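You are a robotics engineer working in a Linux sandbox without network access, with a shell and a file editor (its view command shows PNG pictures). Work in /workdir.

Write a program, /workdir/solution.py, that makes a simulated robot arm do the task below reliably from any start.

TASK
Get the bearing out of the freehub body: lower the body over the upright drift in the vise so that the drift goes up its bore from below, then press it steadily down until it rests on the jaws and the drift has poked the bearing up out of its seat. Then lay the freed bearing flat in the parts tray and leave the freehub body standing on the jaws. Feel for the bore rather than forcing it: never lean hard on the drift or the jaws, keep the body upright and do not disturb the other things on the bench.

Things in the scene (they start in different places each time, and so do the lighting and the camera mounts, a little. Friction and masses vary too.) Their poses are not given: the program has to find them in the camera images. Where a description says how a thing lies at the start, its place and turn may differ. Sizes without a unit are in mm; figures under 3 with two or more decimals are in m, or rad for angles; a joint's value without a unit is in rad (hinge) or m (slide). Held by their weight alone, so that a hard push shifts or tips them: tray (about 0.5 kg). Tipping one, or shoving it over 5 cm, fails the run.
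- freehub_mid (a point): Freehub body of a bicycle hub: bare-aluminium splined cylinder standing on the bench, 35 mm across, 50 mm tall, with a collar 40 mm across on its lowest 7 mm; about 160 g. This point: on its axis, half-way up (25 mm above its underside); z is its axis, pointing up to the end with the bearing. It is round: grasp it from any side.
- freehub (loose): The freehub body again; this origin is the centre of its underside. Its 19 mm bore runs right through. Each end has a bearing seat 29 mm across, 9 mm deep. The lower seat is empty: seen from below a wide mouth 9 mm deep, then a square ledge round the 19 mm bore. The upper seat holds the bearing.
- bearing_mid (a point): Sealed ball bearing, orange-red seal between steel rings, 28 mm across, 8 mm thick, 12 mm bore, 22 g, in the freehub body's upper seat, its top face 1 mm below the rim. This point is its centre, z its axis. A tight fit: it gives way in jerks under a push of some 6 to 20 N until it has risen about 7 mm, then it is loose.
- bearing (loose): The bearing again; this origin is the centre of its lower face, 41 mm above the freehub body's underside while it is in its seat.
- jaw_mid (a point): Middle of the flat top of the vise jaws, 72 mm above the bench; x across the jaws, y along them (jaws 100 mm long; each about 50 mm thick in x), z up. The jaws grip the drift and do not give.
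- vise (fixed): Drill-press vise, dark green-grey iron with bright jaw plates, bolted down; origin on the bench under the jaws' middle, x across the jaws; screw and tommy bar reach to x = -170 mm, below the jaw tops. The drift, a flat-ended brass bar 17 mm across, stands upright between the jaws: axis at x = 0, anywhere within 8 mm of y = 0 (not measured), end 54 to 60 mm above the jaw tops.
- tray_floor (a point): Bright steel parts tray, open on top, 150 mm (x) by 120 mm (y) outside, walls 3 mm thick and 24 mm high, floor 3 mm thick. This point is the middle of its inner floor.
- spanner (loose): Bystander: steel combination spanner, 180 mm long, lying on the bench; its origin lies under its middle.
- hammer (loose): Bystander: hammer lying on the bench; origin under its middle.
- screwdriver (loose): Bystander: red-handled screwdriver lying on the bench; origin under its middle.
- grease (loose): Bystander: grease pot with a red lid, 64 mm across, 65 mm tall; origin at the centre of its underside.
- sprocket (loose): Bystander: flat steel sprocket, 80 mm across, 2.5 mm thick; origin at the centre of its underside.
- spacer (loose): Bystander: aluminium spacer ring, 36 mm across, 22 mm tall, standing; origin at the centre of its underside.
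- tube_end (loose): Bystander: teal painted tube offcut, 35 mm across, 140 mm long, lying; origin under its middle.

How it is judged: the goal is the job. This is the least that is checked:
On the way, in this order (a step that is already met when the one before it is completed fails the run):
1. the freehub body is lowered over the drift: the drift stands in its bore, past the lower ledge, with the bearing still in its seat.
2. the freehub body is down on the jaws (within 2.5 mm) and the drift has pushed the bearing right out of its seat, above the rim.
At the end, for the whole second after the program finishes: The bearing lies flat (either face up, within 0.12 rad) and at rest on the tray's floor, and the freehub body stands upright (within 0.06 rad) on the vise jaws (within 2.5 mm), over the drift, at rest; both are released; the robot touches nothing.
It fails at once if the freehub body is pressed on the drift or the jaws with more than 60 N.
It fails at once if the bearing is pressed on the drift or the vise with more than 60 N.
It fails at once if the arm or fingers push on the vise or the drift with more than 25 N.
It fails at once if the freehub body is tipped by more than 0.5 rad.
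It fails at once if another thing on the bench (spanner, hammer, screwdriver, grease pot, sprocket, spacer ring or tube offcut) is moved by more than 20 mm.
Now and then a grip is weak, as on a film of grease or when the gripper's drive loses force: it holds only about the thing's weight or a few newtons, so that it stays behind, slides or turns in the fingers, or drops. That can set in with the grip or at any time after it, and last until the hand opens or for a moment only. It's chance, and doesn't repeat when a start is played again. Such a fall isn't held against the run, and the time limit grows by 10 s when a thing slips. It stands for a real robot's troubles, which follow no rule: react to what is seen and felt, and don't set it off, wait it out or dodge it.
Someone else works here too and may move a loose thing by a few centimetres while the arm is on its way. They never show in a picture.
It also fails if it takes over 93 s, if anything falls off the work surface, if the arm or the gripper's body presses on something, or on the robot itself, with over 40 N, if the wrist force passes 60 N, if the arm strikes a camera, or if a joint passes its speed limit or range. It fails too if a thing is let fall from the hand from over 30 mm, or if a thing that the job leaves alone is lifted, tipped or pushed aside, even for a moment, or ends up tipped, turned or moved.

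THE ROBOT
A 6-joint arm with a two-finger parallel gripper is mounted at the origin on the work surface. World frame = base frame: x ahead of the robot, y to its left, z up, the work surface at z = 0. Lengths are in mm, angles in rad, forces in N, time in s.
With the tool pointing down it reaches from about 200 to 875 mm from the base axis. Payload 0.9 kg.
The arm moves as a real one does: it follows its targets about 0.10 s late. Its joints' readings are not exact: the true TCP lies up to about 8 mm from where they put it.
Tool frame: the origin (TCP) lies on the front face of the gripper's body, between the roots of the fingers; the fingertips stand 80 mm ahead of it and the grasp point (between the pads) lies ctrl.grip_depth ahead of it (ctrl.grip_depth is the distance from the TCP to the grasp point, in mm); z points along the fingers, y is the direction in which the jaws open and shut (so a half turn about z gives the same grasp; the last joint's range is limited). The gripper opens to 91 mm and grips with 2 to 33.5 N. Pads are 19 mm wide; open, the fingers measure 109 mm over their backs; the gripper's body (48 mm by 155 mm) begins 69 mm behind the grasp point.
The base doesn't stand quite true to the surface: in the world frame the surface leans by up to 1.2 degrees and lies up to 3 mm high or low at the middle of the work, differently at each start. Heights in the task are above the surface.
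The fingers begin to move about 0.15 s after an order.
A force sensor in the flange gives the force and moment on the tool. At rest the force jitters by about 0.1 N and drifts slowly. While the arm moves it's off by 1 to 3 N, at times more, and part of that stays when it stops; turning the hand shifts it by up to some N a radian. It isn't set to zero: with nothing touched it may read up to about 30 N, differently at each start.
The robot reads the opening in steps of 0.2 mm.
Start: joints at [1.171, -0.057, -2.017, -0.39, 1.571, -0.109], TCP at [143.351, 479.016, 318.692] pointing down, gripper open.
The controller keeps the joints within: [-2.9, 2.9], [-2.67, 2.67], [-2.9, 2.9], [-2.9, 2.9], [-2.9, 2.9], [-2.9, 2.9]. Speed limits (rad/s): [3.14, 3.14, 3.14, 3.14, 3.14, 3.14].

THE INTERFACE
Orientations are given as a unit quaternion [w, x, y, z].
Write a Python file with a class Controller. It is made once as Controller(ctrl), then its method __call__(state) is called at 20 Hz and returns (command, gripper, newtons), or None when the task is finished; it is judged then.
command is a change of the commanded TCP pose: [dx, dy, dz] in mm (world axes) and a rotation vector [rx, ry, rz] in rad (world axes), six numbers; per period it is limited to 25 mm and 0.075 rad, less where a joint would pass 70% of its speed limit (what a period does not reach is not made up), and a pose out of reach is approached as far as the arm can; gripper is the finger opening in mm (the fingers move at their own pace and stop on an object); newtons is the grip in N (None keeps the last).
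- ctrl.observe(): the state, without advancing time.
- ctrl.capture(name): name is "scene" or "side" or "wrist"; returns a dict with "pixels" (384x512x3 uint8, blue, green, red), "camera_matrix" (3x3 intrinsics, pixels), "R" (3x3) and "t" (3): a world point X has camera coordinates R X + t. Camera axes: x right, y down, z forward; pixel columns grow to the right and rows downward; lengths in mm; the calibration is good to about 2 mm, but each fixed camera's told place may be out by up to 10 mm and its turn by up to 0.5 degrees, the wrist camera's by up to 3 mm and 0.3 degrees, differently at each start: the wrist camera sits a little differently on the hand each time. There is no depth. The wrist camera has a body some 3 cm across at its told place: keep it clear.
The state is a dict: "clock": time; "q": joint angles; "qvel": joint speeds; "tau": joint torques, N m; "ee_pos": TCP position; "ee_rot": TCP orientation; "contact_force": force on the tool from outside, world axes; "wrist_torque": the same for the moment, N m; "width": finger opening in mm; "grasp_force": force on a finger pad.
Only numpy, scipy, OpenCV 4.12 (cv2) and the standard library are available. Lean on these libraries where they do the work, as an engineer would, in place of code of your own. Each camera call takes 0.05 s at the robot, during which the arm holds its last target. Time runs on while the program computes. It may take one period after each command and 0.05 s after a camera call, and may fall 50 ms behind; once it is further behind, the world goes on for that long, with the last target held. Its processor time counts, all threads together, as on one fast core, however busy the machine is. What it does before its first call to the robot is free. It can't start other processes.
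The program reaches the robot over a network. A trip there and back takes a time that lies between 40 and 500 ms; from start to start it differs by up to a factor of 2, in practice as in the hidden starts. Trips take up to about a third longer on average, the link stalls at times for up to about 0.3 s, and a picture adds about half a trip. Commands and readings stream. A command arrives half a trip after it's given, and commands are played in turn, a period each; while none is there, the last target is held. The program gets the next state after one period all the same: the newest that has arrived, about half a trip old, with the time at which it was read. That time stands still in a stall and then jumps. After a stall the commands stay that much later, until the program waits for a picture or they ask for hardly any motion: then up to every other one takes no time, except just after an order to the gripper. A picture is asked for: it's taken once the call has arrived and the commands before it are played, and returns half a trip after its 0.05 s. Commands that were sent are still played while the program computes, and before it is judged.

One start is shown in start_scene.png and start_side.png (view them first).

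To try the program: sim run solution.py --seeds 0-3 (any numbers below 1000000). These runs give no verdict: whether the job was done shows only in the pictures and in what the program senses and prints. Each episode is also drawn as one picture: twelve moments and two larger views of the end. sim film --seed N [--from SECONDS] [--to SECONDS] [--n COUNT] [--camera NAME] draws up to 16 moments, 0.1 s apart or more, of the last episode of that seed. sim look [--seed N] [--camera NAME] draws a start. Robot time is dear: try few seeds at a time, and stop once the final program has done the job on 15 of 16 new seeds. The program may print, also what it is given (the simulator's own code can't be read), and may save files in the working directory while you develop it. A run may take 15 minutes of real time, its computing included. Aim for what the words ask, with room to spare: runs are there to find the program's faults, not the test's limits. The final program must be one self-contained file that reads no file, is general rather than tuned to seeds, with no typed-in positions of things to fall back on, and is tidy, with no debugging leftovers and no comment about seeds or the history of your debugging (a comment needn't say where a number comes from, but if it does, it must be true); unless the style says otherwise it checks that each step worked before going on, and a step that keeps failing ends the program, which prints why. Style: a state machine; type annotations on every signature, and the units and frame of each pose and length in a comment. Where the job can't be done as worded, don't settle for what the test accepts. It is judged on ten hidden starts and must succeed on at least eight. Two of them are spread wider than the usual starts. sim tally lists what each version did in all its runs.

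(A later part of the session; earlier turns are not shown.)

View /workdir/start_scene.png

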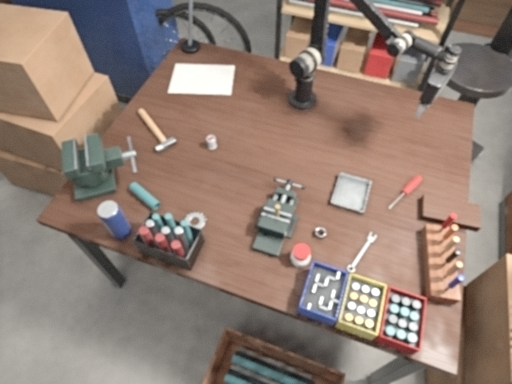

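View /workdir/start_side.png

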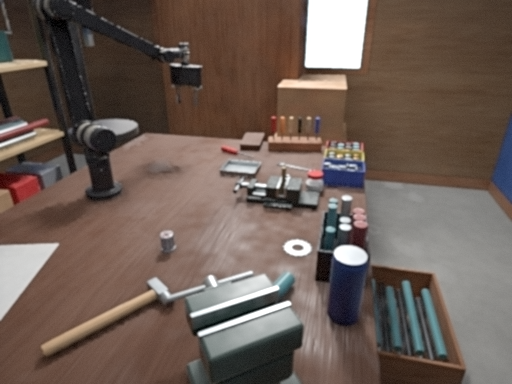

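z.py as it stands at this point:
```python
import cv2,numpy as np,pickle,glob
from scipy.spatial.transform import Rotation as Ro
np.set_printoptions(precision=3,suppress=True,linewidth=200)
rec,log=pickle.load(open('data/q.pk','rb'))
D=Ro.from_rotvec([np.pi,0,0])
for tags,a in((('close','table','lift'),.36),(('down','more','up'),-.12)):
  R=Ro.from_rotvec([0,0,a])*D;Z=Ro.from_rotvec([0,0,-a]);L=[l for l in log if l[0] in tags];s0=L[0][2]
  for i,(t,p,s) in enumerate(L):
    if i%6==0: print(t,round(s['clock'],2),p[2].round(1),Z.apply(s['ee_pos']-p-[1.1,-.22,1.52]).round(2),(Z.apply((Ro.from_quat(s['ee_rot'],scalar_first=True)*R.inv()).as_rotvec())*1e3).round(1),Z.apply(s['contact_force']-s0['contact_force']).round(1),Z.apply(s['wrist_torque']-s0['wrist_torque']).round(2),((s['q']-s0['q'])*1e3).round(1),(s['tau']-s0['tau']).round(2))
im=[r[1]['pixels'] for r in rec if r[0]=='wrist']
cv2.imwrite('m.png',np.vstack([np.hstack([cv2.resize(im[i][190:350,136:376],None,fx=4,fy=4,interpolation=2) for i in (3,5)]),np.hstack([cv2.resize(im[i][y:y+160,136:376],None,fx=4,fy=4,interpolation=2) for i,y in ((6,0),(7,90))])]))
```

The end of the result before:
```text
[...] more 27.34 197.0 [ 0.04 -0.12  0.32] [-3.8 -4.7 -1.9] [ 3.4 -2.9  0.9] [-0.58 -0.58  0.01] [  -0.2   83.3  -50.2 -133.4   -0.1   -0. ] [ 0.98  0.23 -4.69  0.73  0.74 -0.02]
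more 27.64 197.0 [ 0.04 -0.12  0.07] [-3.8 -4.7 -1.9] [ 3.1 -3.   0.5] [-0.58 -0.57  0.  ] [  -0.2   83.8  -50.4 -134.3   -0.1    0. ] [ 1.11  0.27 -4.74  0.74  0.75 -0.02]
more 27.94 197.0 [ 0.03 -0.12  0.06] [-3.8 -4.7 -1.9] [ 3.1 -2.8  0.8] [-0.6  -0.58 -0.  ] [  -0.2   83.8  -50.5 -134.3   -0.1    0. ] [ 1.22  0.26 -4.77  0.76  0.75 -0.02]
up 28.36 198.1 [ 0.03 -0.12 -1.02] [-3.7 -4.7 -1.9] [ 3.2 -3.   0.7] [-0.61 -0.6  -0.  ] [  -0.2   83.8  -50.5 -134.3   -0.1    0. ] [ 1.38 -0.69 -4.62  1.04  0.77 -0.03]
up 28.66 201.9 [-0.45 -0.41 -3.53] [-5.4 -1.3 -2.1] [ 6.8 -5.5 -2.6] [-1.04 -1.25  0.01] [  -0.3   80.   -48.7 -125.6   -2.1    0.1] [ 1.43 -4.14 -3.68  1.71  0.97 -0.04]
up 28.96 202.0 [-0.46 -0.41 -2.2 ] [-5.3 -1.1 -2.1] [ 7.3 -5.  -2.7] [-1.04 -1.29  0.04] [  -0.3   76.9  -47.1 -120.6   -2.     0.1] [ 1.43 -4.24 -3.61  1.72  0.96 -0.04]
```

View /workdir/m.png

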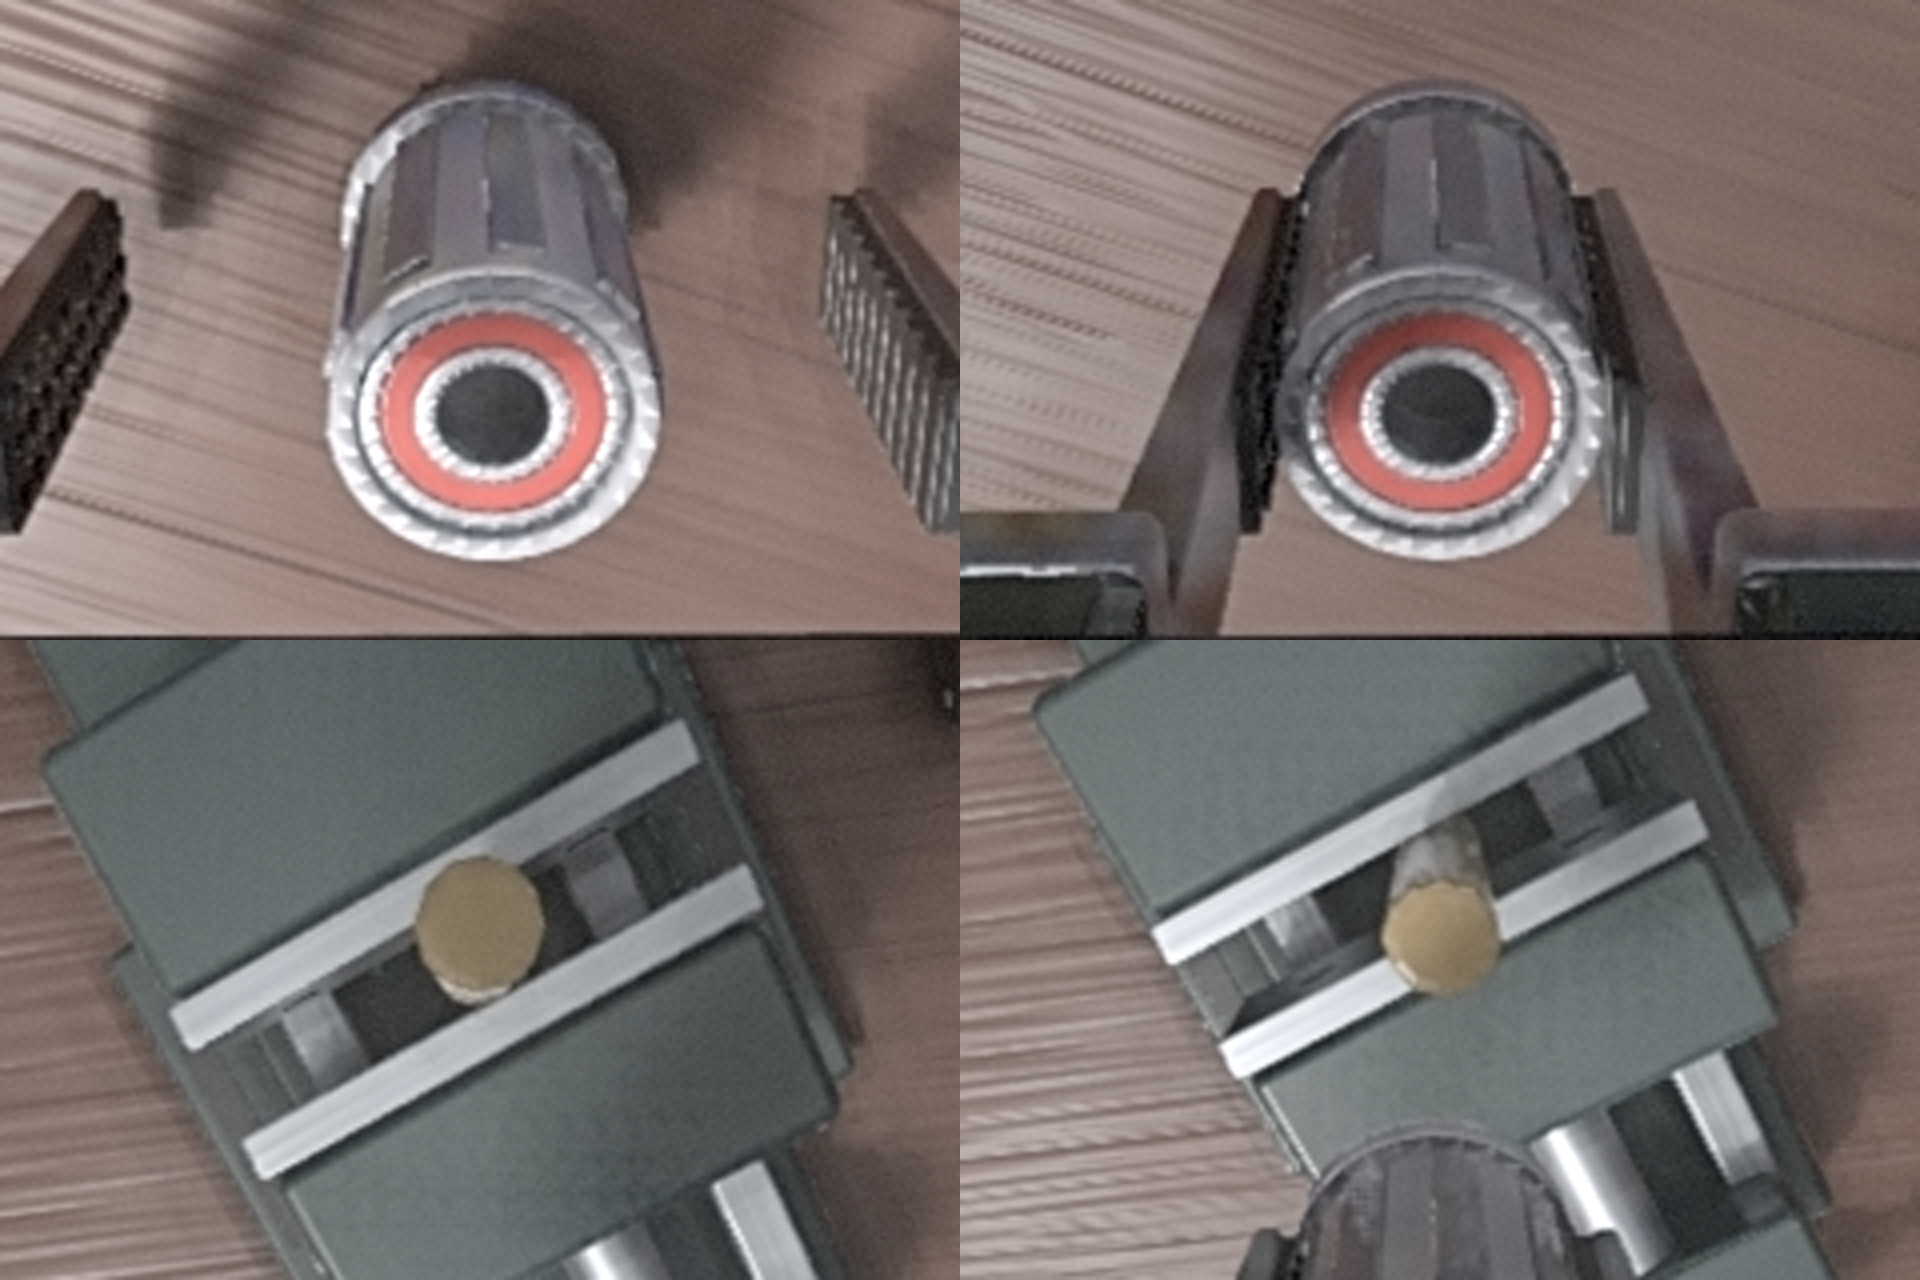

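```bash
cd /workdir; cat > z.py <<'E'
import cv2,numpy as np,pickle,glob
rs=[pickle.load(open(f,'rb')) for f in sorted(glob.glob('data/s*.pk'))]
def f(im):
    l=cv2.cvtColor(im.astype('f4')/255,cv2.COLOR_BGR2LAB)[:260]
    l=cv2.GaussianBlur(l,(0,0),1)
    return np.clip(np.dstack([128-l[...,2]*8,128+0*l[...,0],128+l[...,1]*8]),0,255).astype('u1')
cv2.imwrite('m.png',np.vstack([np.hstack([f(x[1]['pixels']) for x in (r[1],r[2],q[1],q[2])]) for r,q in zip(rs[::2],rs[1::2])]))
for i,j,u,v in [(0,1,135,80),(0,1,220,100),(0,2,210,130),(1,2,245,45),(1,1,90,220),(1,1,380,110),(2,2,345,40),(2,2,330,160),(3,1,170,100),(3,1,380,40),(4,2,330,135),(4,2,100,220),(4,2,205,85),(5,1,210,150),(5,1,140,200),(5,2,190,95)]:
    print(i,j,cv2.cvtColor(rs[i][j][1]['pixels'].astype('f4')/255,cv2.COLOR_BGR2LAB)[v-5:v+5,u-5:u+5].mean((0,1)).round(1))
E
python3 z.py
```

View /workdir/m.png

```text
0 1 [97.9  1.4 -1.8]
0 1 [50.4 10.3 10.2]
0 2 [47.6 -3.  -1.1]
1 2 [73.6 -0.2 -2.8]
1 1 [73.5  3.3  2.6]
1 1 [47.1 -2.3 -0.5]
2 2 [71.3  2.5 -4.7]
2 2 [54.5  7.   7.4]
3 1 [77.6  3.1 -3.2]
3 1 [44.5 -4.1 -1.1]
4 2 [89.8  4.8 -5.6]
4 2 [55.   8.1  8.1]
4 2 [48.2 -3.1 -1.1]
5 1 [88.   3.1 -4.4]
5 1 [55.2  6.1  7.1]
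5 2 [27.7 -2.4 -0.9]
```

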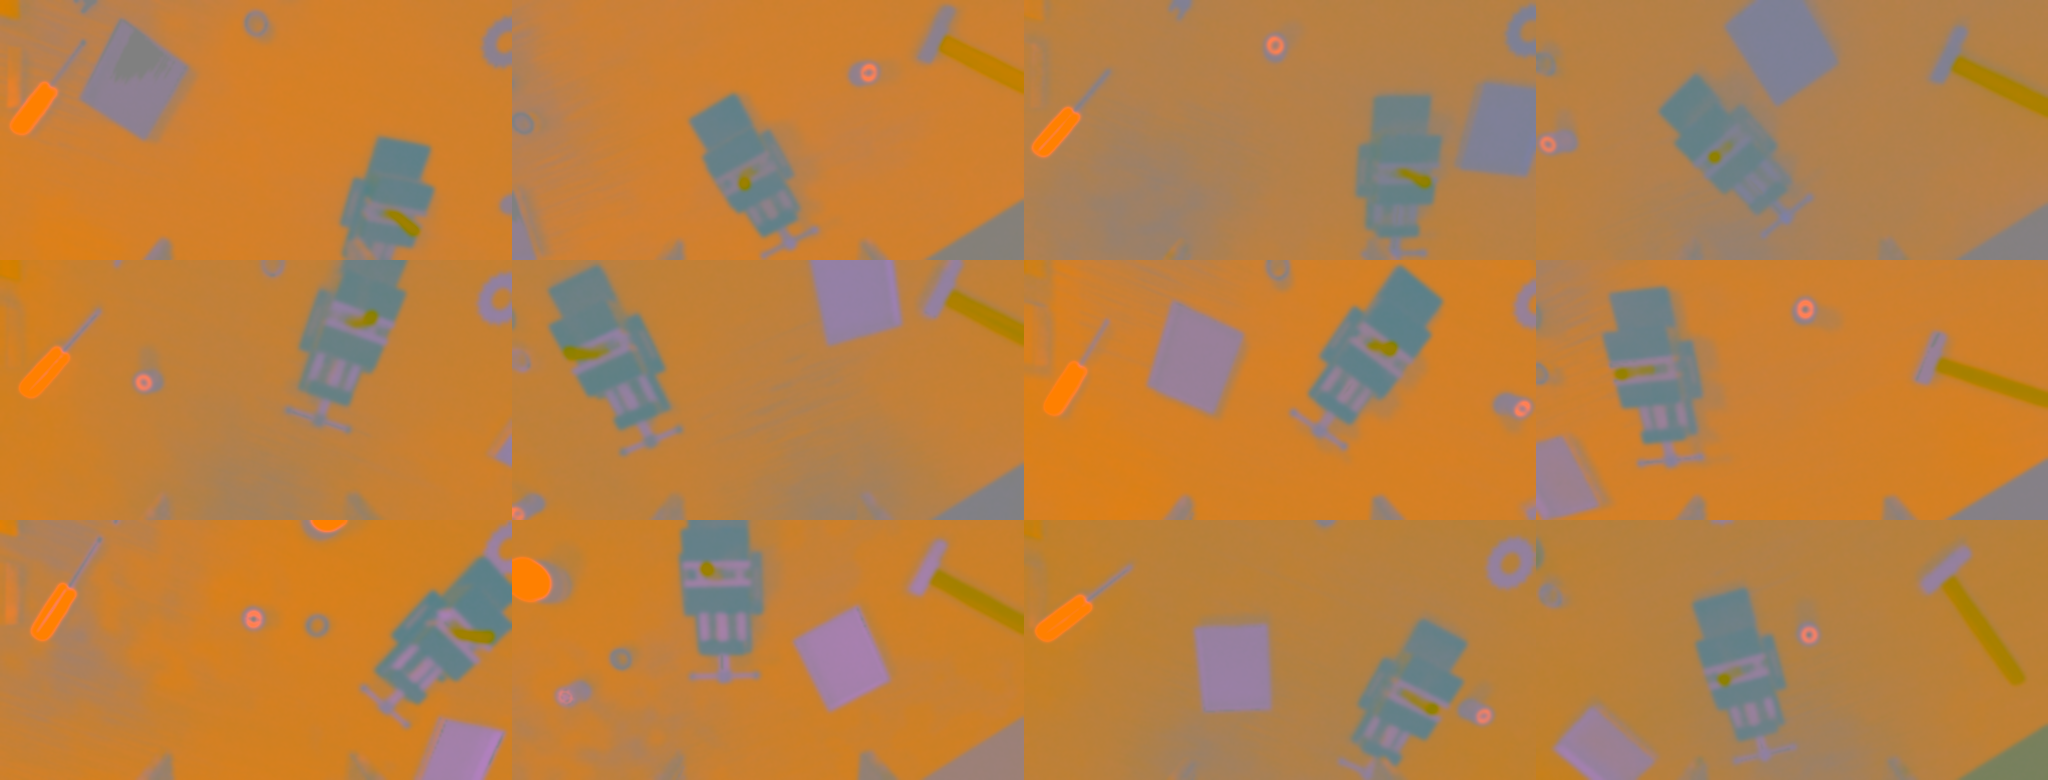

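```bash
cd /workdir; cat > solution.py <<'E'
"""Press the bearing out of a freehub body on a drift and lay it in the parts tray.

Lengths are in mm, angles in rad, forces in N and times in s.  Positions are in the
world frame, as the joint readings give it, unless a comment says otherwise.  Everything
is measured with the wrist camera, with the hand turned the same way for all close work,
so that most of the error in the joint readings and in the camera's mount cancels.
"""
from __future__ import annotations

from collections import Counter, deque
from dataclasses import dataclass
from enum import Enum, auto
from typing import Any, Callable, Generator, Optional, TypeVar

import cv2
import numpy as np
from scipy.ndimage import map_coordinates
from scipy.optimize import least_squares
from scipy.spatial.transform import Rotation

Array = np.ndarray
Order = tuple[Array, float, float]  # pose change (mm, rad, world), opening (mm), grip (N)
T = TypeVar("T")
Motion = Generator[Order, None, T]

PERIOD = 0.05  # s
UP = np.array([0.0, 0.0, 1.0])  # world
HAND_DOWN = Rotation.from_rotvec([np.pi, 0.0, 0.0])  # tool in world: camera on the +x side

# Sizes of the robot and the things, mm.
FINGER_LENGTH = 80.0  # TCP to fingertips
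HUB_DIAMETER = 35.0
LEDGE_HEIGHT = 9.0  # above the body's underside
SEAT_HEIGHT = 41.0  # lower face of the seated bearing above the body's underside
BEARING_DIAMETER = 28.0
BEARING_THICKNESS = 8.0
SEATED_TOP = SEAT_HEIGHT + BEARING_THICKNESS
SEAL_RADIUS = 10.1  # middle of the red seal
SEAL_HALF_WIDTH = 2.0
DRIFT_RADIUS = 8.5
DRIFT_HEIGHT = 72.0 + 57.0  # end of the drift above the bench, to within 3 mm
TRAY_SIZE = (150.0, 120.0)
TRAY_WALL = 24.0
TRAY_FLOOR = 3.0

# How the job is done.
HUB_GRIP_HEIGHT = 14.0  # mm, fingertips above the body's underside: clear of the collar
HUB_OPENING = 66.0  # mm
BEARING_OPENING = 48.0  # mm
HUB_GRIP = 33.5  # N
BEARING_GRIP = 25.0  # N
TOUCH_FORCE = 3.5  # N
SEATED_FORCE = 22.0  # N, more than the bearing's fit can hold
PRESS_LIMIT = 36.0  # N
MAX_VISITS = 5  # entries into one state before the program gives up
# Survey poses: azimuth about the base (rad), TCP radius (mm), TCP height (mm), outward tilt (rad).
SURVEY = ((0.38, 430.0, 540.0, 0.17), (-0.38, 430.0, 540.0, 0.17), (-0.75, 400.0, 560.0, 0.1),
          (0.0, 480.0, 540.0, 0.25), (0.0, 330.0, 520.0, 0.0), (0.75, 400.0, 560.0, 0.1))


# --------------------------------------------------------------------------- seeing


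@dataclass
class Sighting:
    """A thing found in a picture."""

    point: Array  # mm, world
    score: float


class View:
    """A wrist picture in Lab colours with its calibration and the TCP position it was taken at."""

    def __init__(self, shot: dict[str, Any], tcp: Array) -> None:
        self.lab = cv2.cvtColor(shot["pixels"].astype(np.float32) / 255, cv2.COLOR_BGR2LAB)
        rotation, shift = np.asarray(shot["R"]), np.asarray(shot["t"])
        self.matrix = np.asarray(shot["camera_matrix"]) @ np.c_[rotation, shift]  # world to pixels
        self.eye = -rotation.T @ shift  # mm, world
        self.tcp = np.array(tcp, dtype=float)  # mm, world

    def project(self, points: Array) -> Array:
        """Pixel (column, row) of world points."""
        pixels = points @ self.matrix[:, :3].T + self.matrix[:, 3]
        return pixels[..., :2] / pixels[..., 2:]

    def sample(self, channel: int, points: Array) -> Array:
        """One Lab channel where world points appear."""
        pixels = self.project(points)
        return map_coordinates(self.lab[..., channel], [pixels[..., 1], pixels[..., 0]],
                               order=1, mode="nearest")

    def at_height(self, point: Array, height: float) -> Array:
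        """The world point at this height (mm) that appears where `point` does."""
        return self.eye + (point - self.eye) * (height - self.eye[2]) / (point[2] - self.eye[2])

    def plan(self, centre: Array, reach: float, step: float,
             turn: float = 0.0) -> tuple[Array, Array, Array]:
        """The level plane through `centre`, `reach` mm each way, seen from above at `step` mm a cell.

        Returns the Lab cells, which of them are in the picture, and the matrix that
        takes (column, row, 1) to world mm.
        """
        half = int(reach / step)
        axes = Rotation.from_rotvec(turn * UP).as_matrix()[:, :2] * step
        to_world = np.c_[axes, centre - half * axes.sum(axis=1)]
        warp = self.matrix @ np.vstack([to_world, [0.0, 0.0, 1.0]])
        size, flags = (2 * half + 1,) * 2, cv2.INTER_LINEAR | cv2.WARP_INVERSE_MAP
        cells = cv2.warpPerspective(self.lab, warp, size, flags=flags, borderMode=cv2.BORDER_REPLICATE)
        seen = cv2.warpPerspective(np.ones(self.lab.shape[:2], np.float32), warp, size, flags=flags)
        return cells, seen > 0.99, to_world


def radial_grid(reach: float, step: float) -> Array:
    """Distance (mm) of each cell of a square template from its middle."""
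    ticks = np.arange(-int(reach / step), int(reach / step) + 1) * step
    return np.hypot(*np.meshgrid(ticks, ticks))


def best_cell(scores: Array, to_world: Array) -> Sighting:
    """The highest cell of a score plan."""
    _, score, _, (column, row) = cv2.minMaxLoc(scores.astype(np.float32))
    return Sighting(to_world @ [column, row, 1.0], score)


def masked_mean(cells: Array, mask: Array) -> Array:
    """Mean of the cells under a mask centred on each cell in turn."""
    return cv2.filter2D(cells, -1, (mask / mask.sum()).astype(np.float32))


def spot_seal(view: View, near: Array, reach: float) -> Optional[Sighting]:
    """The bearing's red ring within `reach` mm of `near`, taken to lie at that height."""
    step = 1.0 if reach < 150 else 1.5
    cells, seen, to_world = view.plan(near, reach + 16, step)
    radius = radial_grid(16, step)
    blur = 0.006 * np.linalg.norm(view.eye - near) + 0.5  # mm
    template = np.exp(-0.5 * (radius - SEAL_RADIUS) ** 2 / (blur ** 2 * 0.5 + 1.5)).astype(np.float32)
    red = np.ascontiguousarray(cells[..., 1])
    match = np.pad(cv2.matchTemplate(red, template, cv2.TM_CCOEFF_NORMED), len(radius) // 2)
    contrast = masked_mean(red, abs(radius - SEAL_RADIUS) < SEAL_HALF_WIDTH) - masked_mean(red, radius < 4)
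    found = best_cell(match * seen * np.clip(contrast / 5, 0, 1), to_world)
    return found if found.score > 0.55 else None


def spot_drift(view: View, near: Array, reach: float) -> Optional[Sighting]:
    """The drift's end, a yellow disc with the green vise about it, within `reach` mm of `near`."""
    step = 1.0 if reach < 150 else 2.0
    cells, seen, to_world = view.plan(near, reach + 16, step)
    radius = radial_grid(50, step)
    yellow = cells[..., 2] - cells[..., 1]
    contrast = masked_mean(yellow, radius < 7) - masked_mean(yellow, (radius > 11) & (radius < 16))
    green = masked_mean((cells[..., 1] < -1).astype(np.float32), (radius > 15) & (radius < 50))
    found = best_cell(contrast * seen * np.clip(green / 0.25, 0, 1), to_world)
    return found if found.score > 7 else None


def spot_tray(view: View, near: Array, reach: float) -> Optional[Sighting]:
    """The tray's middle: an even grey rectangle, less yellow than the bench along all four sides."""
    step = 3.0 if reach < 150 else 5.0
    half_x, half_y = (round(side / 2 / step) for side in TRAY_SIZE)
    band = round(10 / step)
    best: Optional[Sighting] = None
    for turn in np.radians(np.arange(0, 180, 6)):
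        cells, seen, to_world = view.plan(near, reach + 100, step, turn)
        yellow = np.clip(cells[..., 2], -8, 8)
        along_x = cv2.blur(yellow, (2 * half_x - 3, band | 1))
        along_y = cv2.blur(yellow, (band | 1, 2 * half_y - 3))
        sides = np.array([np.roll(strip, sign * (half + band), axis) - np.roll(strip, sign * (half - band), axis)
                          for strip, half, axis in ((along_x, half_y, 0), (along_y, half_x, 1))
                          for sign in (1, -1)])
        floor = (2 * half_x - 3, 2 * half_y - 3)
        red = cv2.blur(cells[..., 1], floor)
        uneven = np.sqrt(np.maximum(cv2.blur(cells[..., 1] ** 2, floor) - red ** 2, 0))
        scores = (sides.min(axis=0) + sides.mean(axis=0)) / 2 - 2 * uneven + np.minimum(red, 0)
        scores *= cv2.blur(seen.astype(np.float32), floor, borderType=cv2.BORDER_CONSTANT) > 0.85
        edge = half_x + band
        scores = np.pad(scores[edge:-edge, edge:-edge], edge)
        found = best_cell(scores, to_world)
        if best is None or found.score > best.score:
            best = found
    return best if best is not None and best.score > 2 else None


def spokes(centre: Array, radii: Array) -> Array:
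    """World points on level spokes about `centre`, indexed [spoke, radius]."""
    angles = np.linspace(0, 2 * np.pi, 72, endpoint=False)
    directions = np.c_[np.cos(angles), np.sin(angles), np.zeros_like(angles)]
    return centre + directions[:, None] * radii[None, :, None]


def fit_circle(points: Array, weights: Array, centre: Array) -> tuple[Array, float, float]:
    """Centre, radius and median misfit (mm) of a level circle through world points."""
    def misfit(circle: Array) -> Array:
        return np.linalg.norm(points[:, :2] - circle[:2], axis=1) - circle[2]

    start = np.r_[centre[:2], np.median(np.linalg.norm(points - centre, axis=1))]
    circle = least_squares(lambda c: weights * misfit(c), start, loss="cauchy", f_scale=0.15).x
    return np.r_[circle[:2], centre[2]], float(circle[2]), float(np.median(abs(misfit(circle))))


def measure_seal(view: View, near: Array, reach: float) -> Optional[Array]:
    """Centre of the bearing's upper face (mm, world), if it lies level; its size gives the range."""
    found = spot_seal(view, near, reach)
    if found is None:
        return None
    centre = found.point
    radii = SEAL_RADIUS + np.linspace(-4, 4, 33)
    for _ in range(4):
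        points = spokes(centre, radii)
        red = view.sample(1, points)
        weights = np.maximum(red - (red.max(axis=1) + red.min(axis=1))[:, None] / 2, 1e-6)
        ridge = (points * weights[..., None]).sum(axis=1) / weights.sum(axis=1)[:, None]
        strength = weights.sum(axis=1)
        centre, radius, misfit = fit_circle(ridge, np.minimum(strength / np.median(strength), 1), centre)
        centre = view.eye + (centre - view.eye) * SEAL_RADIUS / radius
    return centre if misfit < 0.35 else None


def measure_drift(view: View, near: Array, reach: float) -> Optional[Array]:
    """Centre of the drift's end (mm, world) from its outline, taken to lie at the height of `near`."""
    found = spot_drift(view, near, reach)
    if found is None:
        return None
    centre, radius = found.point, DRIFT_RADIUS
    for width in (2.5, 1.5, 1.0):
        radii = radius + np.arange(-width, width + 0.01, 0.1)
        points = spokes(centre, radii)
        outward = (points - centre) / radii[None, :, None] * 0.35
        slope = np.sqrt(sum((view.sample(k, points + outward) - view.sample(k, points - outward)) ** 2
                            for k in range(3)))
        peak = slope.max(axis=1)
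        weights = np.maximum(slope - 0.7 * peak[:, None], 1e-6)
        edge = (points * weights[..., None]).sum(axis=1) / weights.sum(axis=1)[:, None]
        centre, radius, misfit = fit_circle(edge, np.minimum(peak / np.median(peak), 1), centre)
    return centre if misfit < 0.4 and abs(radius - DRIFT_RADIUS) < 1 else None


def triangulate(sights: list[tuple[View, Array]]) -> Array:
    """The world point (mm) nearest to the sight lines from each view to its point."""
    lines = [(view.eye, (point - view.eye) / np.linalg.norm(point - view.eye)) for view, point in sights]
    across = [np.eye(3) - np.outer(direction, direction) for _, direction in lines]
    return np.linalg.solve(sum(across), sum(a @ eye for a, (eye, _) in zip(across, lines)))


# --------------------------------------------------------------------------- moving


class Arm:
    """Motions as generators that yield one order a period."""

    def __init__(self, ctrl: Any) -> None:
        self.ctrl = ctrl
        self.state = ctrl.observe()
        self.target = np.array(self.state["ee_pos"], dtype=float)  # commanded TCP, mm, world
        self.turn = self.orientation  # commanded tool orientation in the world
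        self.opening = float(self.state["width"])  # mm
        self.grip = HUB_GRIP  # N
        self.wrenches: deque[Array] = deque(maxlen=6)  # newest force (N) and moment (N m), world
        self.zero = np.zeros(6)  # the wrench with nothing touched
        self.camera = np.zeros(3)  # wrist camera from the TCP with the hand down, mm, world

    def sense(self, state: dict[str, Any]) -> None:
        self.state = state
        self.wrenches.append(np.r_[state["contact_force"], state["wrist_torque"]])

    @property
    def tcp(self) -> Array:
        """TCP as read, mm, world."""
        return np.array(self.state["ee_pos"], dtype=float)

    @property
    def orientation(self) -> Rotation:
        """Tool orientation in the world, as read."""
        return Rotation.from_quat(self.state["ee_rot"], scalar_first=True)

    @property
    def load(self) -> Array:
        """Force (N) and moment (N m) of the contact, world axes."""
        return np.mean(list(self.wrenches)[-2:], axis=0) - self.zero

    def tare(self) -> None:
        self.zero = np.mean(self.wrenches, axis=0)

    def holds(self, diameter: float) -> bool:
        """Whether the fingers press properly on something this many mm across."""
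        return abs(self.state["width"] - diameter) < 2.5 and self.state["grasp_force"] > 0.6 * self.grip

    def step(self, shift: Array, spin: Optional[Array] = None) -> Order:
        """The order for one period: a shift (mm) and a rotation vector (rad) in world axes."""
        spin = np.zeros(3) if spin is None else spin
        self.target = self.target + shift
        self.turn = Rotation.from_rotvec(spin) * self.turn
        return np.r_[shift, spin], self.opening, self.grip

    def pause(self, seconds: float) -> Motion[None]:
        for _ in range(round(seconds / PERIOD)):
            yield self.step(np.zeros(3))

    def move(self, goal: Array, turn: Rotation = HAND_DOWN, speed: float = 250.0) -> Motion[None]:
        """Move the TCP smoothly in a line to `goal` (mm, world) at a mean `speed` (mm/s)."""
        shift, spin = goal - self.target, (turn * self.turn.inv()).as_rotvec()
        length = np.linalg.norm(shift)
        seconds = max(length / speed, np.linalg.norm(spin) / 0.75, np.sqrt(length / 200), PERIOD)
        for share in np.diff(0.5 - 0.5 * np.cos(np.linspace(0, np.pi, int(np.ceil(seconds / PERIOD)) + 1))):
            yield self.step(shift * share, spin * share)

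    def settle(self, seconds: float = 0.15) -> Motion[None]:
        """Wait until the readings have been at the target and still for this long."""
        since, anchor = self.state["clock"], self.tcp
        for _ in range(40):
            yield self.step(np.zeros(3))
            if np.linalg.norm(self.tcp - anchor) > 0.25 or np.linalg.norm(self.tcp - self.target) > 5:
                since, anchor = self.state["clock"], self.tcp
            elif self.state["clock"] - since >= seconds - 0.01:
                return

    def adopt_readings(self) -> None:
        """At rest and free, the readings are the commanded pose: take them as such."""
        self.target, self.turn = self.tcp, self.orientation

    def look(self, still: float = 0.15) -> Motion[View]:
        """Come to rest and take a wrist picture."""
        yield from self.settle(still)
        shot = self.ctrl.capture("wrist")
        self.state = self.ctrl.observe()
        view = View(shot, self.tcp)
        self.camera = (HAND_DOWN * self.orientation.inv()).apply(view.eye - view.tcp)
        return view

    def over(self, point: Array, height: float) -> Array:
        """TCP position (mm, world) that puts the camera `height` mm straight above `point`."""
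        return point + height * UP - self.camera

    def fingers(self, opening: float, grip: float) -> Motion[None]:
        """Order an opening (mm) and wait until the fingers are there or have stopped on something."""
        self.opening, self.grip = opening, grip
        width, since = self.state["width"], self.state["clock"] + 0.6
        for _ in range(50):
            yield self.step(np.zeros(3))
            if abs(self.state["width"] - opening) < 1.5:
                return
            if abs(self.state["width"] - width) > 0.5:
                width, since = self.state["width"], self.state["clock"]
            elif self.state["clock"] - since > 0.2:
                return

    def lower(self, height: float, speed: float, force: float = TOUCH_FORCE) -> Motion[bool]:
        """Lower the TCP to `height` (mm) at `speed` (mm/s); stop and return True on touching."""
        self.tare()
        late = 0
        while late < 20 and self.tcp[2] > height + 0.7:
            if self.load[2] > force:
                return True
            drop = float(np.clip(self.target[2] - height, 0, speed * PERIOD))
            late += drop < 1e-6
            yield self.step(-drop * UP)
        return bool(self.load[2] > force)

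    def give_way(self) -> Array:
        """Sideways shift (mm, world) for one period that eases a side load below the fingers.

        The moment shows that load with far less noise and drift than the force does.
        """
        side = np.array([-self.load[4], self.load[3], 0.0]) / 0.19  # N; the lever is 0.19 m
        size = np.linalg.norm(side)
        return side / max(size, 1e-6) * np.clip(size - 1.0, 0, 6) * 0.8 * PERIOD


# --------------------------------------------------------------------------- the job


class State(Enum):
    SURVEY = auto()
    GRASP_HUB = auto()
    CARRY_HUB = auto()
    SET_HUB_DOWN = auto()
    AIM = auto()
    FEEL_FOR_BORE = auto()
    SLIDE_DOWN = auto()
    REGRIP_HUB = auto()
    PRESS = auto()
    GRASP_BEARING = auto()
    FIND_BEARING = auto()
    LAY_BEARING = auto()
    CHECK_TRAY = auto()
    DONE = auto()


class JobFailed(Exception):
    """The job cannot be finished; the message says why."""


class Controller:
    """State machine: each state is a motion that returns the next state and the reason for it."""

    def __init__(self, ctrl: Any) -> None:
        self.arm = Arm(ctrl)
        self.hub = np.zeros(3)  # top of the seated bearing with the body on the bench, mm, world
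        self.drift = np.zeros(3)  # centre of the drift's end, mm, world
        self.tray = np.zeros(3)  # middle of the tray at half its height, mm, world
        self.bearing = np.zeros(3)  # top of the freed bearing, mm, world
        self.held = np.zeros(3)  # top of the bearing in the hand, from the TCP, mm, world axes
        self.grasped = np.zeros(3)  # the same just after the fingers closed
        self.tip_depth = BEARING_THICKNESS + 0.5  # fingertips below the freed bearing's top, mm
        self.visits: Counter[State] = Counter()
        self.orders = self.run()

    def __call__(self, state: dict[str, Any]) -> Optional[Order]:
        self.arm.sense(state)
        return next(self.orders, None)

    def run(self) -> Motion[None]:
        states: dict[State, Callable[[], Motion[tuple[State, str]]]] = {
            State.SURVEY: self.survey,
            State.GRASP_HUB: self.grasp_hub,
            State.CARRY_HUB: self.carry_hub,
            State.SET_HUB_DOWN: self.set_hub_down,
            State.AIM: self.aim,
            State.FEEL_FOR_BORE: self.feel_for_bore,
            State.SLIDE_DOWN: self.slide_down,
            State.REGRIP_HUB: self.regrip_hub,
            State.PRESS: self.press,
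            State.GRASP_BEARING: self.grasp_bearing,
            State.FIND_BEARING: self.find_bearing,
            State.LAY_BEARING: self.lay_bearing,
            State.CHECK_TRAY: self.check_tray,
        }
        state, reason = State.SURVEY, ""
        try:
            while state is not State.DONE:
                self.visits[state] += 1
                if self.visits[state] > MAX_VISITS:
                    raise JobFailed(f"{state.name} keeps failing: {reason}")
                following, reason = yield from states[state]()
                print(f"{self.arm.state['clock']:5.1f} s {state.name}: {reason}")
                state = following
        except JobFailed as failure:
            print(f"Stopped: {failure}")

    # Shared pieces.

    def rise(self, height: float) -> Motion[None]:
        """Go straight up until the TCP is at least at `height` (mm)."""
        if height > self.arm.target[2]:
            yield from self.arm.move(np.r_[self.arm.target[:2], height])

    def travel(self, goal: Array, hanging: float = 0.0) -> Motion[None]:
        """Move the TCP to `goal`, passing over the drift with `hanging` mm to spare below the fingertips."""
        arm = self.arm
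        clear = self.drift[2] + BEARING_THICKNESS + FINGER_LENGTH + hanging + 15
        if np.linalg.norm(goal[:2] - arm.target[:2]) > 5:
            yield from self.rise(clear)
            yield from arm.move(np.r_[goal[:2], max(goal[2], clear)])
        yield from arm.move(goal)

    def see_held(self, view: View) -> Optional[Array]:
        """Top of the bearing in the hand from the TCP (mm, world axes), if it is still about there."""
        seal = measure_seal(view, view.tcp + self.held, 14)
        return None if seal is None else seal - view.tcp

    def hub_is_firm(self, view: View) -> bool:
        """Whether the body sits in the fingers as it was grasped; notes where it is."""
        held = self.see_held(view)
        if held is None:
            return False
        self.held = held
        slip = held - self.grasped
        return self.arm.holds(HUB_DIAMETER) and np.linalg.norm(slip[:2]) < 2 and abs(slip[2]) < 3

    def height_for(self, level: float) -> float:
        """TCP height (mm) at which the drift's end is `level` mm above the held body's underside."""
        return float(self.drift[2] + SEATED_TOP - level - self.held[2])

    # States.

    def survey(self) -> Motion[tuple[State, str]]:
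        """Find the body, the drift and the tray roughly, from high above the bench."""
        arm = self.arm
        things = {"freehub body": (spot_seal, SEATED_TOP), "drift": (spot_drift, DRIFT_HEIGHT),
                  "tray": (spot_tray, TRAY_WALL / 2)}
        best: dict[str, Sighting] = {}
        if self.visits[State.SURVEY] > 1:
            yield from self.rise(300)
        for index, (azimuth, radius, height, tilt) in enumerate(SURVEY):
            heading = Rotation.from_rotvec(azimuth * UP)
            yield from arm.move(heading.apply([radius, 0, height]),
                                heading * Rotation.from_rotvec([0, -tilt, 0]) * HAND_DOWN, 320)
            view = yield from arm.look()
            for name, (spot, level) in things.items():
                found = spot(view, np.r_[view.eye[:2], level], 380)
                if found is not None and (name not in best or found.score > best[name].score):
                    best[name] = found
            if index == 0:
                arm.adopt_readings()
            elif len(best) == len(things):
                self.hub, self.drift, self.tray = (best[name].point for name in things)
                return State.GRASP_HUB, (f"body at {self.hub[:2].round()}, drift at {self.drift[:2].round()}, "
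                                         f"tray at {self.tray[:2].round()}")
        raise JobFailed("cannot see the " + " or the ".join(name for name in things if name not in best))

    def close_in(self, top: Array, tip_depth: float) -> Motion[Optional[Array]]:
        """Bring the open fingers round the bearing whose top is near `top`, `tip_depth` mm below it.

        It is looked at on the way, since it may be moved.  Returns where its top is, or
        None if it was lost from sight or something is in the fingers' way.
        """
        arm = self.arm
        for _ in range(4):
            yield from arm.move(top + (FINGER_LENGTH + 25) * UP)
            view = yield from arm.look()
            seal = measure_seal(view, top, 70)
            if seal is None:
                return None
            shifted, top = np.linalg.norm(seal[:2] - top[:2]), seal
            if shifted > 8:
                continue
            yield from arm.move(top + (FINGER_LENGTH + 8) * UP)
            height = top[2] + FINGER_LENGTH - tip_depth
            if (yield from arm.lower(height, 45 if tip_depth > 15 else 20, 5)):
                if arm.tcp[2] > height + 5:
                    continue
                yield from arm.move(np.r_[arm.target[:2], arm.tcp[2] + 1])
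            view = yield from arm.look()
            seal = measure_seal(view, top, 40)
            if seal is None:
                continue
            shifted, top = np.linalg.norm(seal[:2] - view.tcp[:2]), seal
            if shifted < 4:
                return top
        return None

    def grasp_hub(self) -> Motion[tuple[State, str]]:
        """Grasp the body where it stands on the bench and check that it comes up with the hand."""
        arm = self.arm
        arm.opening = HUB_OPENING
        yield from self.travel(arm.over(self.hub, 260))
        view = yield from arm.look(0.3)
        arm.adopt_readings()
        seal = measure_seal(view, self.hub, 90)
        top = None if seal is None else (yield from self.close_in(seal, SEATED_TOP - HUB_GRIP_HEIGHT))
        if top is None:
            return State.SURVEY, "lost sight of the body"
        self.hub = top
        yield from arm.fingers(0, HUB_GRIP)
        view = yield from arm.look(0.05)
        self.held = top - view.tcp
        held = self.see_held(view)
        if held is not None and arm.holds(HUB_DIAMETER):
            self.held = self.grasped = held
            return State.CARRY_HUB, f"holding the body, opening {arm.state['width']:.1f} mm"
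        yield from arm.fingers(HUB_OPENING, HUB_GRIP)
        return State.GRASP_HUB, "no firm grip on the body"

    def carry_hub(self) -> Motion[tuple[State, str]]:
        """Lift the body a little to try the grip, then carry it to just short of the drift."""
        arm = self.arm
        yield from arm.move(arm.target + 12 * UP)
        if not self.hub_is_firm((yield from arm.look(0.05))):
            return State.SET_HUB_DOWN, "the body slipped as it was lifted"
        goal = np.r_[arm.over(self.drift, 0)[:2], self.height_for(-30)]
        yield from self.travel(goal, HUB_GRIP_HEIGHT + 7)
        return State.AIM, "at the vise"

    def set_hub_down(self) -> Motion[tuple[State, str]]:
        """Stand a slipping body back where it was taken from, to grasp it afresh."""
        arm = self.arm
        standing = self.hub - self.grasped  # TCP
        if arm.state["width"] > HUB_DIAMETER - 5:
            if arm.target[2] > standing[2] + 45:
                yield from self.travel(standing + 45 * UP, 40)
            yield from arm.lower(standing[2] - 1, 25)
        yield from arm.fingers(HUB_OPENING, HUB_GRIP)
        return State.GRASP_HUB, "let go of the body"

    def aim(self) -> Motion[tuple[State, str]]:
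        """Measure the drift's end and the held body in the same pictures and line them up."""
        arm = self.arm
        sights = []
        for ahead in (0.0, 50.0):  # mm along world x, from the camera being over the drift
            goal = np.r_[arm.over(self.drift, 0)[:2], self.height_for(-30 + 0.3 * ahead)] + [ahead, 0, 0]
            if np.linalg.norm(goal - arm.target) > 10:
                yield from arm.move(goal)
            view = yield from arm.look(0.35)
            if not self.hub_is_firm(view):
                return State.SET_HUB_DOWN, "the body has slipped in the fingers"
            end = measure_drift(view, self.drift, 35)
            if end is None:
                return State.AIM, "cannot make out the drift's end"
            self.drift = end
            sights.append((view, end))
        self.drift = view.at_height(end, triangulate(sights)[2])
        arm.adopt_readings()
        yield from arm.move(np.r_[(self.drift - self.held)[:2], self.height_for(-8)])
        return State.FEEL_FOR_BORE, f"drift's end at {self.drift.round(1)}"

    def feel_for_bore(self) -> Motion[tuple[State, str]]:
        """Lower the body lightly; if its ledge lands on the drift, circle outwards until it drops."""
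        arm = self.arm
        yield from arm.settle(0.2)
        if not (yield from arm.lower(self.height_for(LEDGE_HEIGHT + 7), 12)):
            return State.SLIDE_DOWN, "the drift went straight into the bore"
        ledge = arm.tcp[2]
        if ledge < self.height_for(LEDGE_HEIGHT - 5):
            middle = np.r_[arm.target[:2], ledge - 1.8]
            yield arm.step(middle - arm.target)
            angle, radius = 0.0, 0.0  # rad, mm
            while radius < 4.0:
                angle += min(5.0 * PERIOD / max(radius, 1e-6), 0.3)
                radius = 0.4 + 1.0 * angle / (2 * np.pi)
                yield arm.step(middle + radius * np.array([np.cos(angle), np.sin(angle), 0]) - arm.target)
                if arm.tcp[2] < ledge - 1.0:
                    yield from arm.move(np.r_[arm.tcp[:2], arm.target[2] - 2])
                    return State.SLIDE_DOWN, f"felt the bore {radius:.1f} mm off"
        yield from self.rise(self.height_for(-30))
        return State.AIM, "did not find the bore"

    def slide_down(self) -> Motion[tuple[State, str]]:
        """Slide the body down the drift until the drift's end meets the bearing."""
        arm = self.arm
        contact = self.height_for(SEAT_HEIGHT)
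        while arm.load[2] < 5 and arm.target[2] > contact - 1:
            speed = 18 if arm.target[2] > contact + 5 else 8
            yield arm.step(arm.give_way() - speed * PERIOD * UP)
        view = yield from arm.look(0.05)
        seal = measure_seal(view, view.tcp + self.held + 4 * UP, 18)
        if seal is not None and seal[2] - BEARING_THICKNESS - self.drift[2] > 20:
            yield from self.rise(self.height_for(-30))
            return State.AIM, "the body is still on its ledge"
        if not self.hub_is_firm(view):
            return State.REGRIP_HUB, "the body slipped in the fingers on the drift"
        return State.PRESS, "the drift stands in the bore, up to the bearing"

    def regrip_hub(self) -> Motion[tuple[State, str]]:
        """Take a fresh grip on the body while it hangs on the drift by its bearing."""
        arm = self.arm
        yield from arm.move(arm.tcp)
        yield from arm.fingers(BEARING_OPENING, HUB_GRIP)
        self.held = self.grasped
        yield from arm.move(np.r_[(self.drift - self.held)[:2], self.height_for(SEAT_HEIGHT)])
        yield from arm.settle()
        arm.tare()
        yield from arm.fingers(0, HUB_GRIP)
        if not arm.holds(HUB_DIAMETER):
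            return State.REGRIP_HUB, "no firm grip on the body"
        return State.PRESS, "holding the body again"

    def press(self) -> Motion[tuple[State, str]]:
        """Press steadily until the body bears on the jaws, then ease off and let go."""
        arm = self.arm
        contact = self.height_for(SEAT_HEIGHT)
        recent: deque[float] = deque(maxlen=5)  # TCP heights, mm
        peak = 0.0
        while True:
            force, travel = arm.load[2], contact - arm.tcp[2]
            peak = max(peak, force)
            recent.append(arm.tcp[2])
            stalled = recent[0] - recent[-1] < 0.4
            seated = force > PRESS_LIMIT or (stalled and travel > 10.5 and force > SEATED_FORCE)
            if seated or travel > 26 or arm.tcp[2] - arm.target[2] > 30:
                break
            yield arm.step(arm.give_way() - 6 * PERIOD * UP)
        yield from arm.move(arm.tcp)
        if not seated:
            return State.REGRIP_HUB, "the fingers slid down the body"
        yield from arm.settle(0.05)
        yield from arm.fingers(BEARING_OPENING, HUB_GRIP)
        self.bearing = self.drift + BEARING_THICKNESS * UP
        return State.GRASP_BEARING, f"body stopped after {travel:.1f} mm, greatest force {peak:.0f} N"

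    def on_drift(self, top: Array) -> bool:
        """Whether a bearing with its top here (mm, world) lies on the drift's end."""
        return bool(np.linalg.norm(top - BEARING_THICKNESS * UP - self.drift) < 10)

    def grasp_bearing(self) -> Motion[tuple[State, str]]:
        """Pinch the freed bearing with the fingertips and check that it comes up with the hand."""
        arm = self.arm
        if self.on_drift(self.bearing):
            yield from arm.move(np.r_[arm.target[:2], self.bearing[2] + FINGER_LENGTH - self.tip_depth])
            view = yield from arm.look()
            top = measure_seal(view, self.bearing, 14)
            if top is not None and np.linalg.norm(top[:2] - view.tcp[:2]) > 1.5:
                yield from arm.move(np.r_[top[:2], arm.target[2]])
        else:
            top = yield from self.close_in(self.bearing, BEARING_THICKNESS - 1)
        if top is None:
            return State.FIND_BEARING, "the bearing is not where it was"
        yield from arm.fingers(0, BEARING_GRIP)
        width, self.held = arm.state["width"], top - arm.tcp
        if arm.holds(BEARING_DIAMETER):
            yield from arm.move(arm.target + 10 * UP)
            held = self.see_held((yield from arm.look(0.05)))
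            if held is not None and np.linalg.norm(held - self.held) < 4 and arm.holds(BEARING_DIAMETER):
                return State.LAY_BEARING, f"holding the bearing, opening {width:.1f} mm"
            yield from arm.lower(arm.target[2] - 10, 20)
        yield from arm.fingers(BEARING_OPENING, BEARING_GRIP)
        if abs(width - HUB_DIAMETER) < 2.5 and self.on_drift(top):
            if self.tip_depth < BEARING_THICKNESS - 2:
                self.tip_depth = BEARING_THICKNESS - 1
                return State.REGRIP_HUB, "the bearing is not clear of the rim"
            self.tip_depth -= 3
            return State.GRASP_BEARING, "the fingers met the body's rim"
        return State.GRASP_BEARING, "no firm grip on the bearing"

    def find_bearing(self) -> Motion[tuple[State, str]]:
        """Look for a dropped bearing: below the hand first, then about the vise and the tray."""
        arm = self.arm
        arm.opening = BEARING_OPENING
        bench = self.drift[2] - DRIFT_HEIGHT
        for place in (arm.tcp, self.drift, self.tray, (self.drift + self.tray) / 2 - [130, 0, 0]):
            yield from self.travel(arm.over(np.r_[place[:2] + [40, 0], bench], 440))
            view = yield from arm.look()
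            spots = [spot_seal(view, np.r_[place[:2], bench + level], 300) for level in (10, 80, 135)]
            found = max((spot for spot in spots if spot), key=lambda spot: spot.score, default=None)
            if found is None:
                continue
            yield from self.travel(arm.over(found.point, 260))
            view = yield from arm.look()
            tops = [measure_seal(view, found.point + level * UP, 70) for level in (0, -40, 40)]
            top = next((top for top in tops if top is not None), None)
            if top is None:
                continue
            self.bearing = top
            if self.in_tray(top):
                return State.CHECK_TRAY, "the bearing fell into the tray"
            if self.on_drift(top):
                yield from self.travel(top + (FINGER_LENGTH + 20) * UP)
            return State.GRASP_BEARING, f"the bearing lies at {top.round()}"
        raise JobFailed("cannot find the bearing lying flat anywhere")

    def in_tray(self, top: Array) -> bool:
        """Whether a bearing with its top here (mm, world) is well inside the tray's walls."""
        return bool(np.linalg.norm(top[:2] - self.tray[:2]) < min(TRAY_SIZE) / 2 + 5)

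    def see_tray(self) -> Motion[View]:
        """Look at the tray from above and note where it is now."""
        arm = self.arm
        for reach in (90, 200):
            yield from self.travel(arm.over(self.tray + [30, 0, 0], 250 + reach))
            view = yield from arm.look(0.05)
            found = spot_tray(view, self.tray, reach)
            if found is not None:
                self.tray = found.point
                return view
        raise JobFailed("cannot see the tray any more")

    def lay_bearing(self) -> Motion[tuple[State, str]]:
        """Carry the bearing to the middle of the tray, lower it until it touches and let go."""
        arm = self.arm
        yield from self.see_tray()
        if arm.state["width"] < 4:
            return State.FIND_BEARING, "the bearing dropped on the way"
        bench = (self.drift[2] - DRIFT_HEIGHT + self.hub[2] - SEATED_TOP) / 2
        resting = bench + TRAY_FLOOR + FINGER_LENGTH  # TCP height
        yield from arm.move(np.r_[self.tray[:2], resting + 70])
        yield from arm.move(np.r_[self.tray[:2], resting + 35])
        yield from arm.settle(0.05)
        if not (yield from arm.lower(resting - 18, 18, 3)):
            raise JobFailed("did not feel the tray's floor")
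        if arm.tcp[2] > resting + 16:
            yield from self.rise(resting + 70)
            return State.LAY_BEARING, "touched something above the tray's floor"
        yield from arm.move(np.r_[arm.target[:2], arm.tcp[2] + 0.3])
        self.bearing = arm.tcp + self.held
        yield from arm.fingers(BEARING_OPENING, BEARING_GRIP)
        return State.CHECK_TRAY, "laid the bearing down"

    def check_tray(self) -> Motion[tuple[State, str]]:
        """Withdraw and see that the bearing lies flat in the tray."""
        view = yield from self.see_tray()
        top = measure_seal(view, np.r_[self.tray[:2], self.bearing[2]], 80)
        if top is None or not self.in_tray(top):
            return State.FIND_BEARING, "the bearing is not seen flat in the tray"
        return State.DONE, f"the bearing lies flat, {np.linalg.norm(top[:2] - self.tray[:2]):.0f} mm from the middle"
E
cat > t1.py <<'E'
from solution import *
import pickle,glob,time
np.set_printoptions(precision=2,suppress=True,linewidth=200)
for f in sorted(glob.glob('data/s*.pk')):
  for n,d,s in pickle.load(open(f,'rb'))[1:]:
    v=View(d,s['ee_pos']);o=[]
    for sp,z in((spot_seal,49),(spot_drift,129),(spot_tray,12)):
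        t=time.process_time();r=sp(v,np.r_[v.eye[:2],z],380);o.append((r and (r.point[:2].round().tolist(),round(r.score,2)),round(time.process_time()-t,2)))
    print(o)
rec,log=pickle.load(open('data/q.pk','rb'))
V=[View(d,s['ee_pos']) for n,d,s in rec if n=='wrist']
S=[]
for v in V[1:4]:
    p=measure_seal(v,np.array([592,223,49.]),50);S.append((v,p));print(p,v.eye)
print(triangulate(S),triangulate(S[:2]))
for v in V[4:]:
    print(measure_seal(v,v.tcp-[0,0,47],14)-v.tcp, v.tcp)
S=[(v,measure_drift(v,np.array([481,-57,129.]),35)) for v in V[6:8]];print([s[1] for s in S],triangulate(S))
E
python3 t1.py
```

```text
[(None, 0.04), (([417.0, -116.0], 12.2), 0.03), (([470.0, 396.0], 4.74), 0.04)]
[(([501.0, -357.0], 0.92), 0.04), (([415.0, -115.0], 15.93), 0.03), (None, 0.04)]
[(([593.0, 224.0], 0.94), 0.03), (([482.0, -60.0], 12.9), 0.03), (None, 0.04)]
[(None, 0.03), (([481.0, -56.0], 15.52), 0.03), (([608.0, -209.0], 3.64), 0.04)]
[(([419.0, 351.0], 0.92), 0.03), (([624.0, 60.0], 14.18), 0.03), (None, 0.05)]
[(None, 0.03), (([621.0, 63.0], 12.94), 0.03), (([569.0, -366.0], 3.0), 0.05)]
[(None, 0.03), (([584.0, 52.0], 18.07), 0.03), (([463.0, 331.0], 7.9), 0.05)]
[(([582.0, -232.0], 0.92), 0.03), (([583.0, 49.0], 15.86), 0.03), (None, 0.05)]
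[(([518.0, 191.0], 0.9), 0.03), (([612.0, -132.0], 14.73), 0.03), (([403.0, -293.0], 5.96), 0.04)]
[(None, 0.04), (([607.0, -136.0], 19.43), 0.03), (([403.0, -293.0], 10.23), 0.05)]
[(None, 0.03), (([476.0, -74.0], 16.65), 0.03), (([409.0, 235.0], 6.76), 0.05)]
[(([485.0, -210.0], 0.93), 0.03), (([473.0, -68.0], 15.73), 0.03), (([409.0, 246.0], 3.04), 0.04)]
[593.51 222.81  50.97] [600.74 229.29 261.67]
[592.57 222.07  51.66] [666.81 252.47 231.68]
[592.93 222.12  52.8 ] [666.81 252.48 166.71]
[593.68 222.63  54.18] [593.7  222.74  54.55]
[ -0.49   0.63 -43.64] [593.35 222.01  96.5 ]
[ -0.66   0.74 -43.89] [593.03 222.77 251.36]
[ -0.15   0.84 -43.63] [392.74 -46.62 241.62]
[ -0.17   0.84 -43.66] [442.37 -52.44 241.53]
[ -0.16   0.86 -43.66] [482.11 -57.23 241.55]
[ -0.23   0.84 -43.71] [482.16 -57.35 201.64]
[ -0.26   0.84 -43.74] [482.12 -57.33 198.57]
[array([482.91, -57.62, 129.  ]), array([481.69, -57.25, 129.  ])] [482.65 -57.43 133.49]
```

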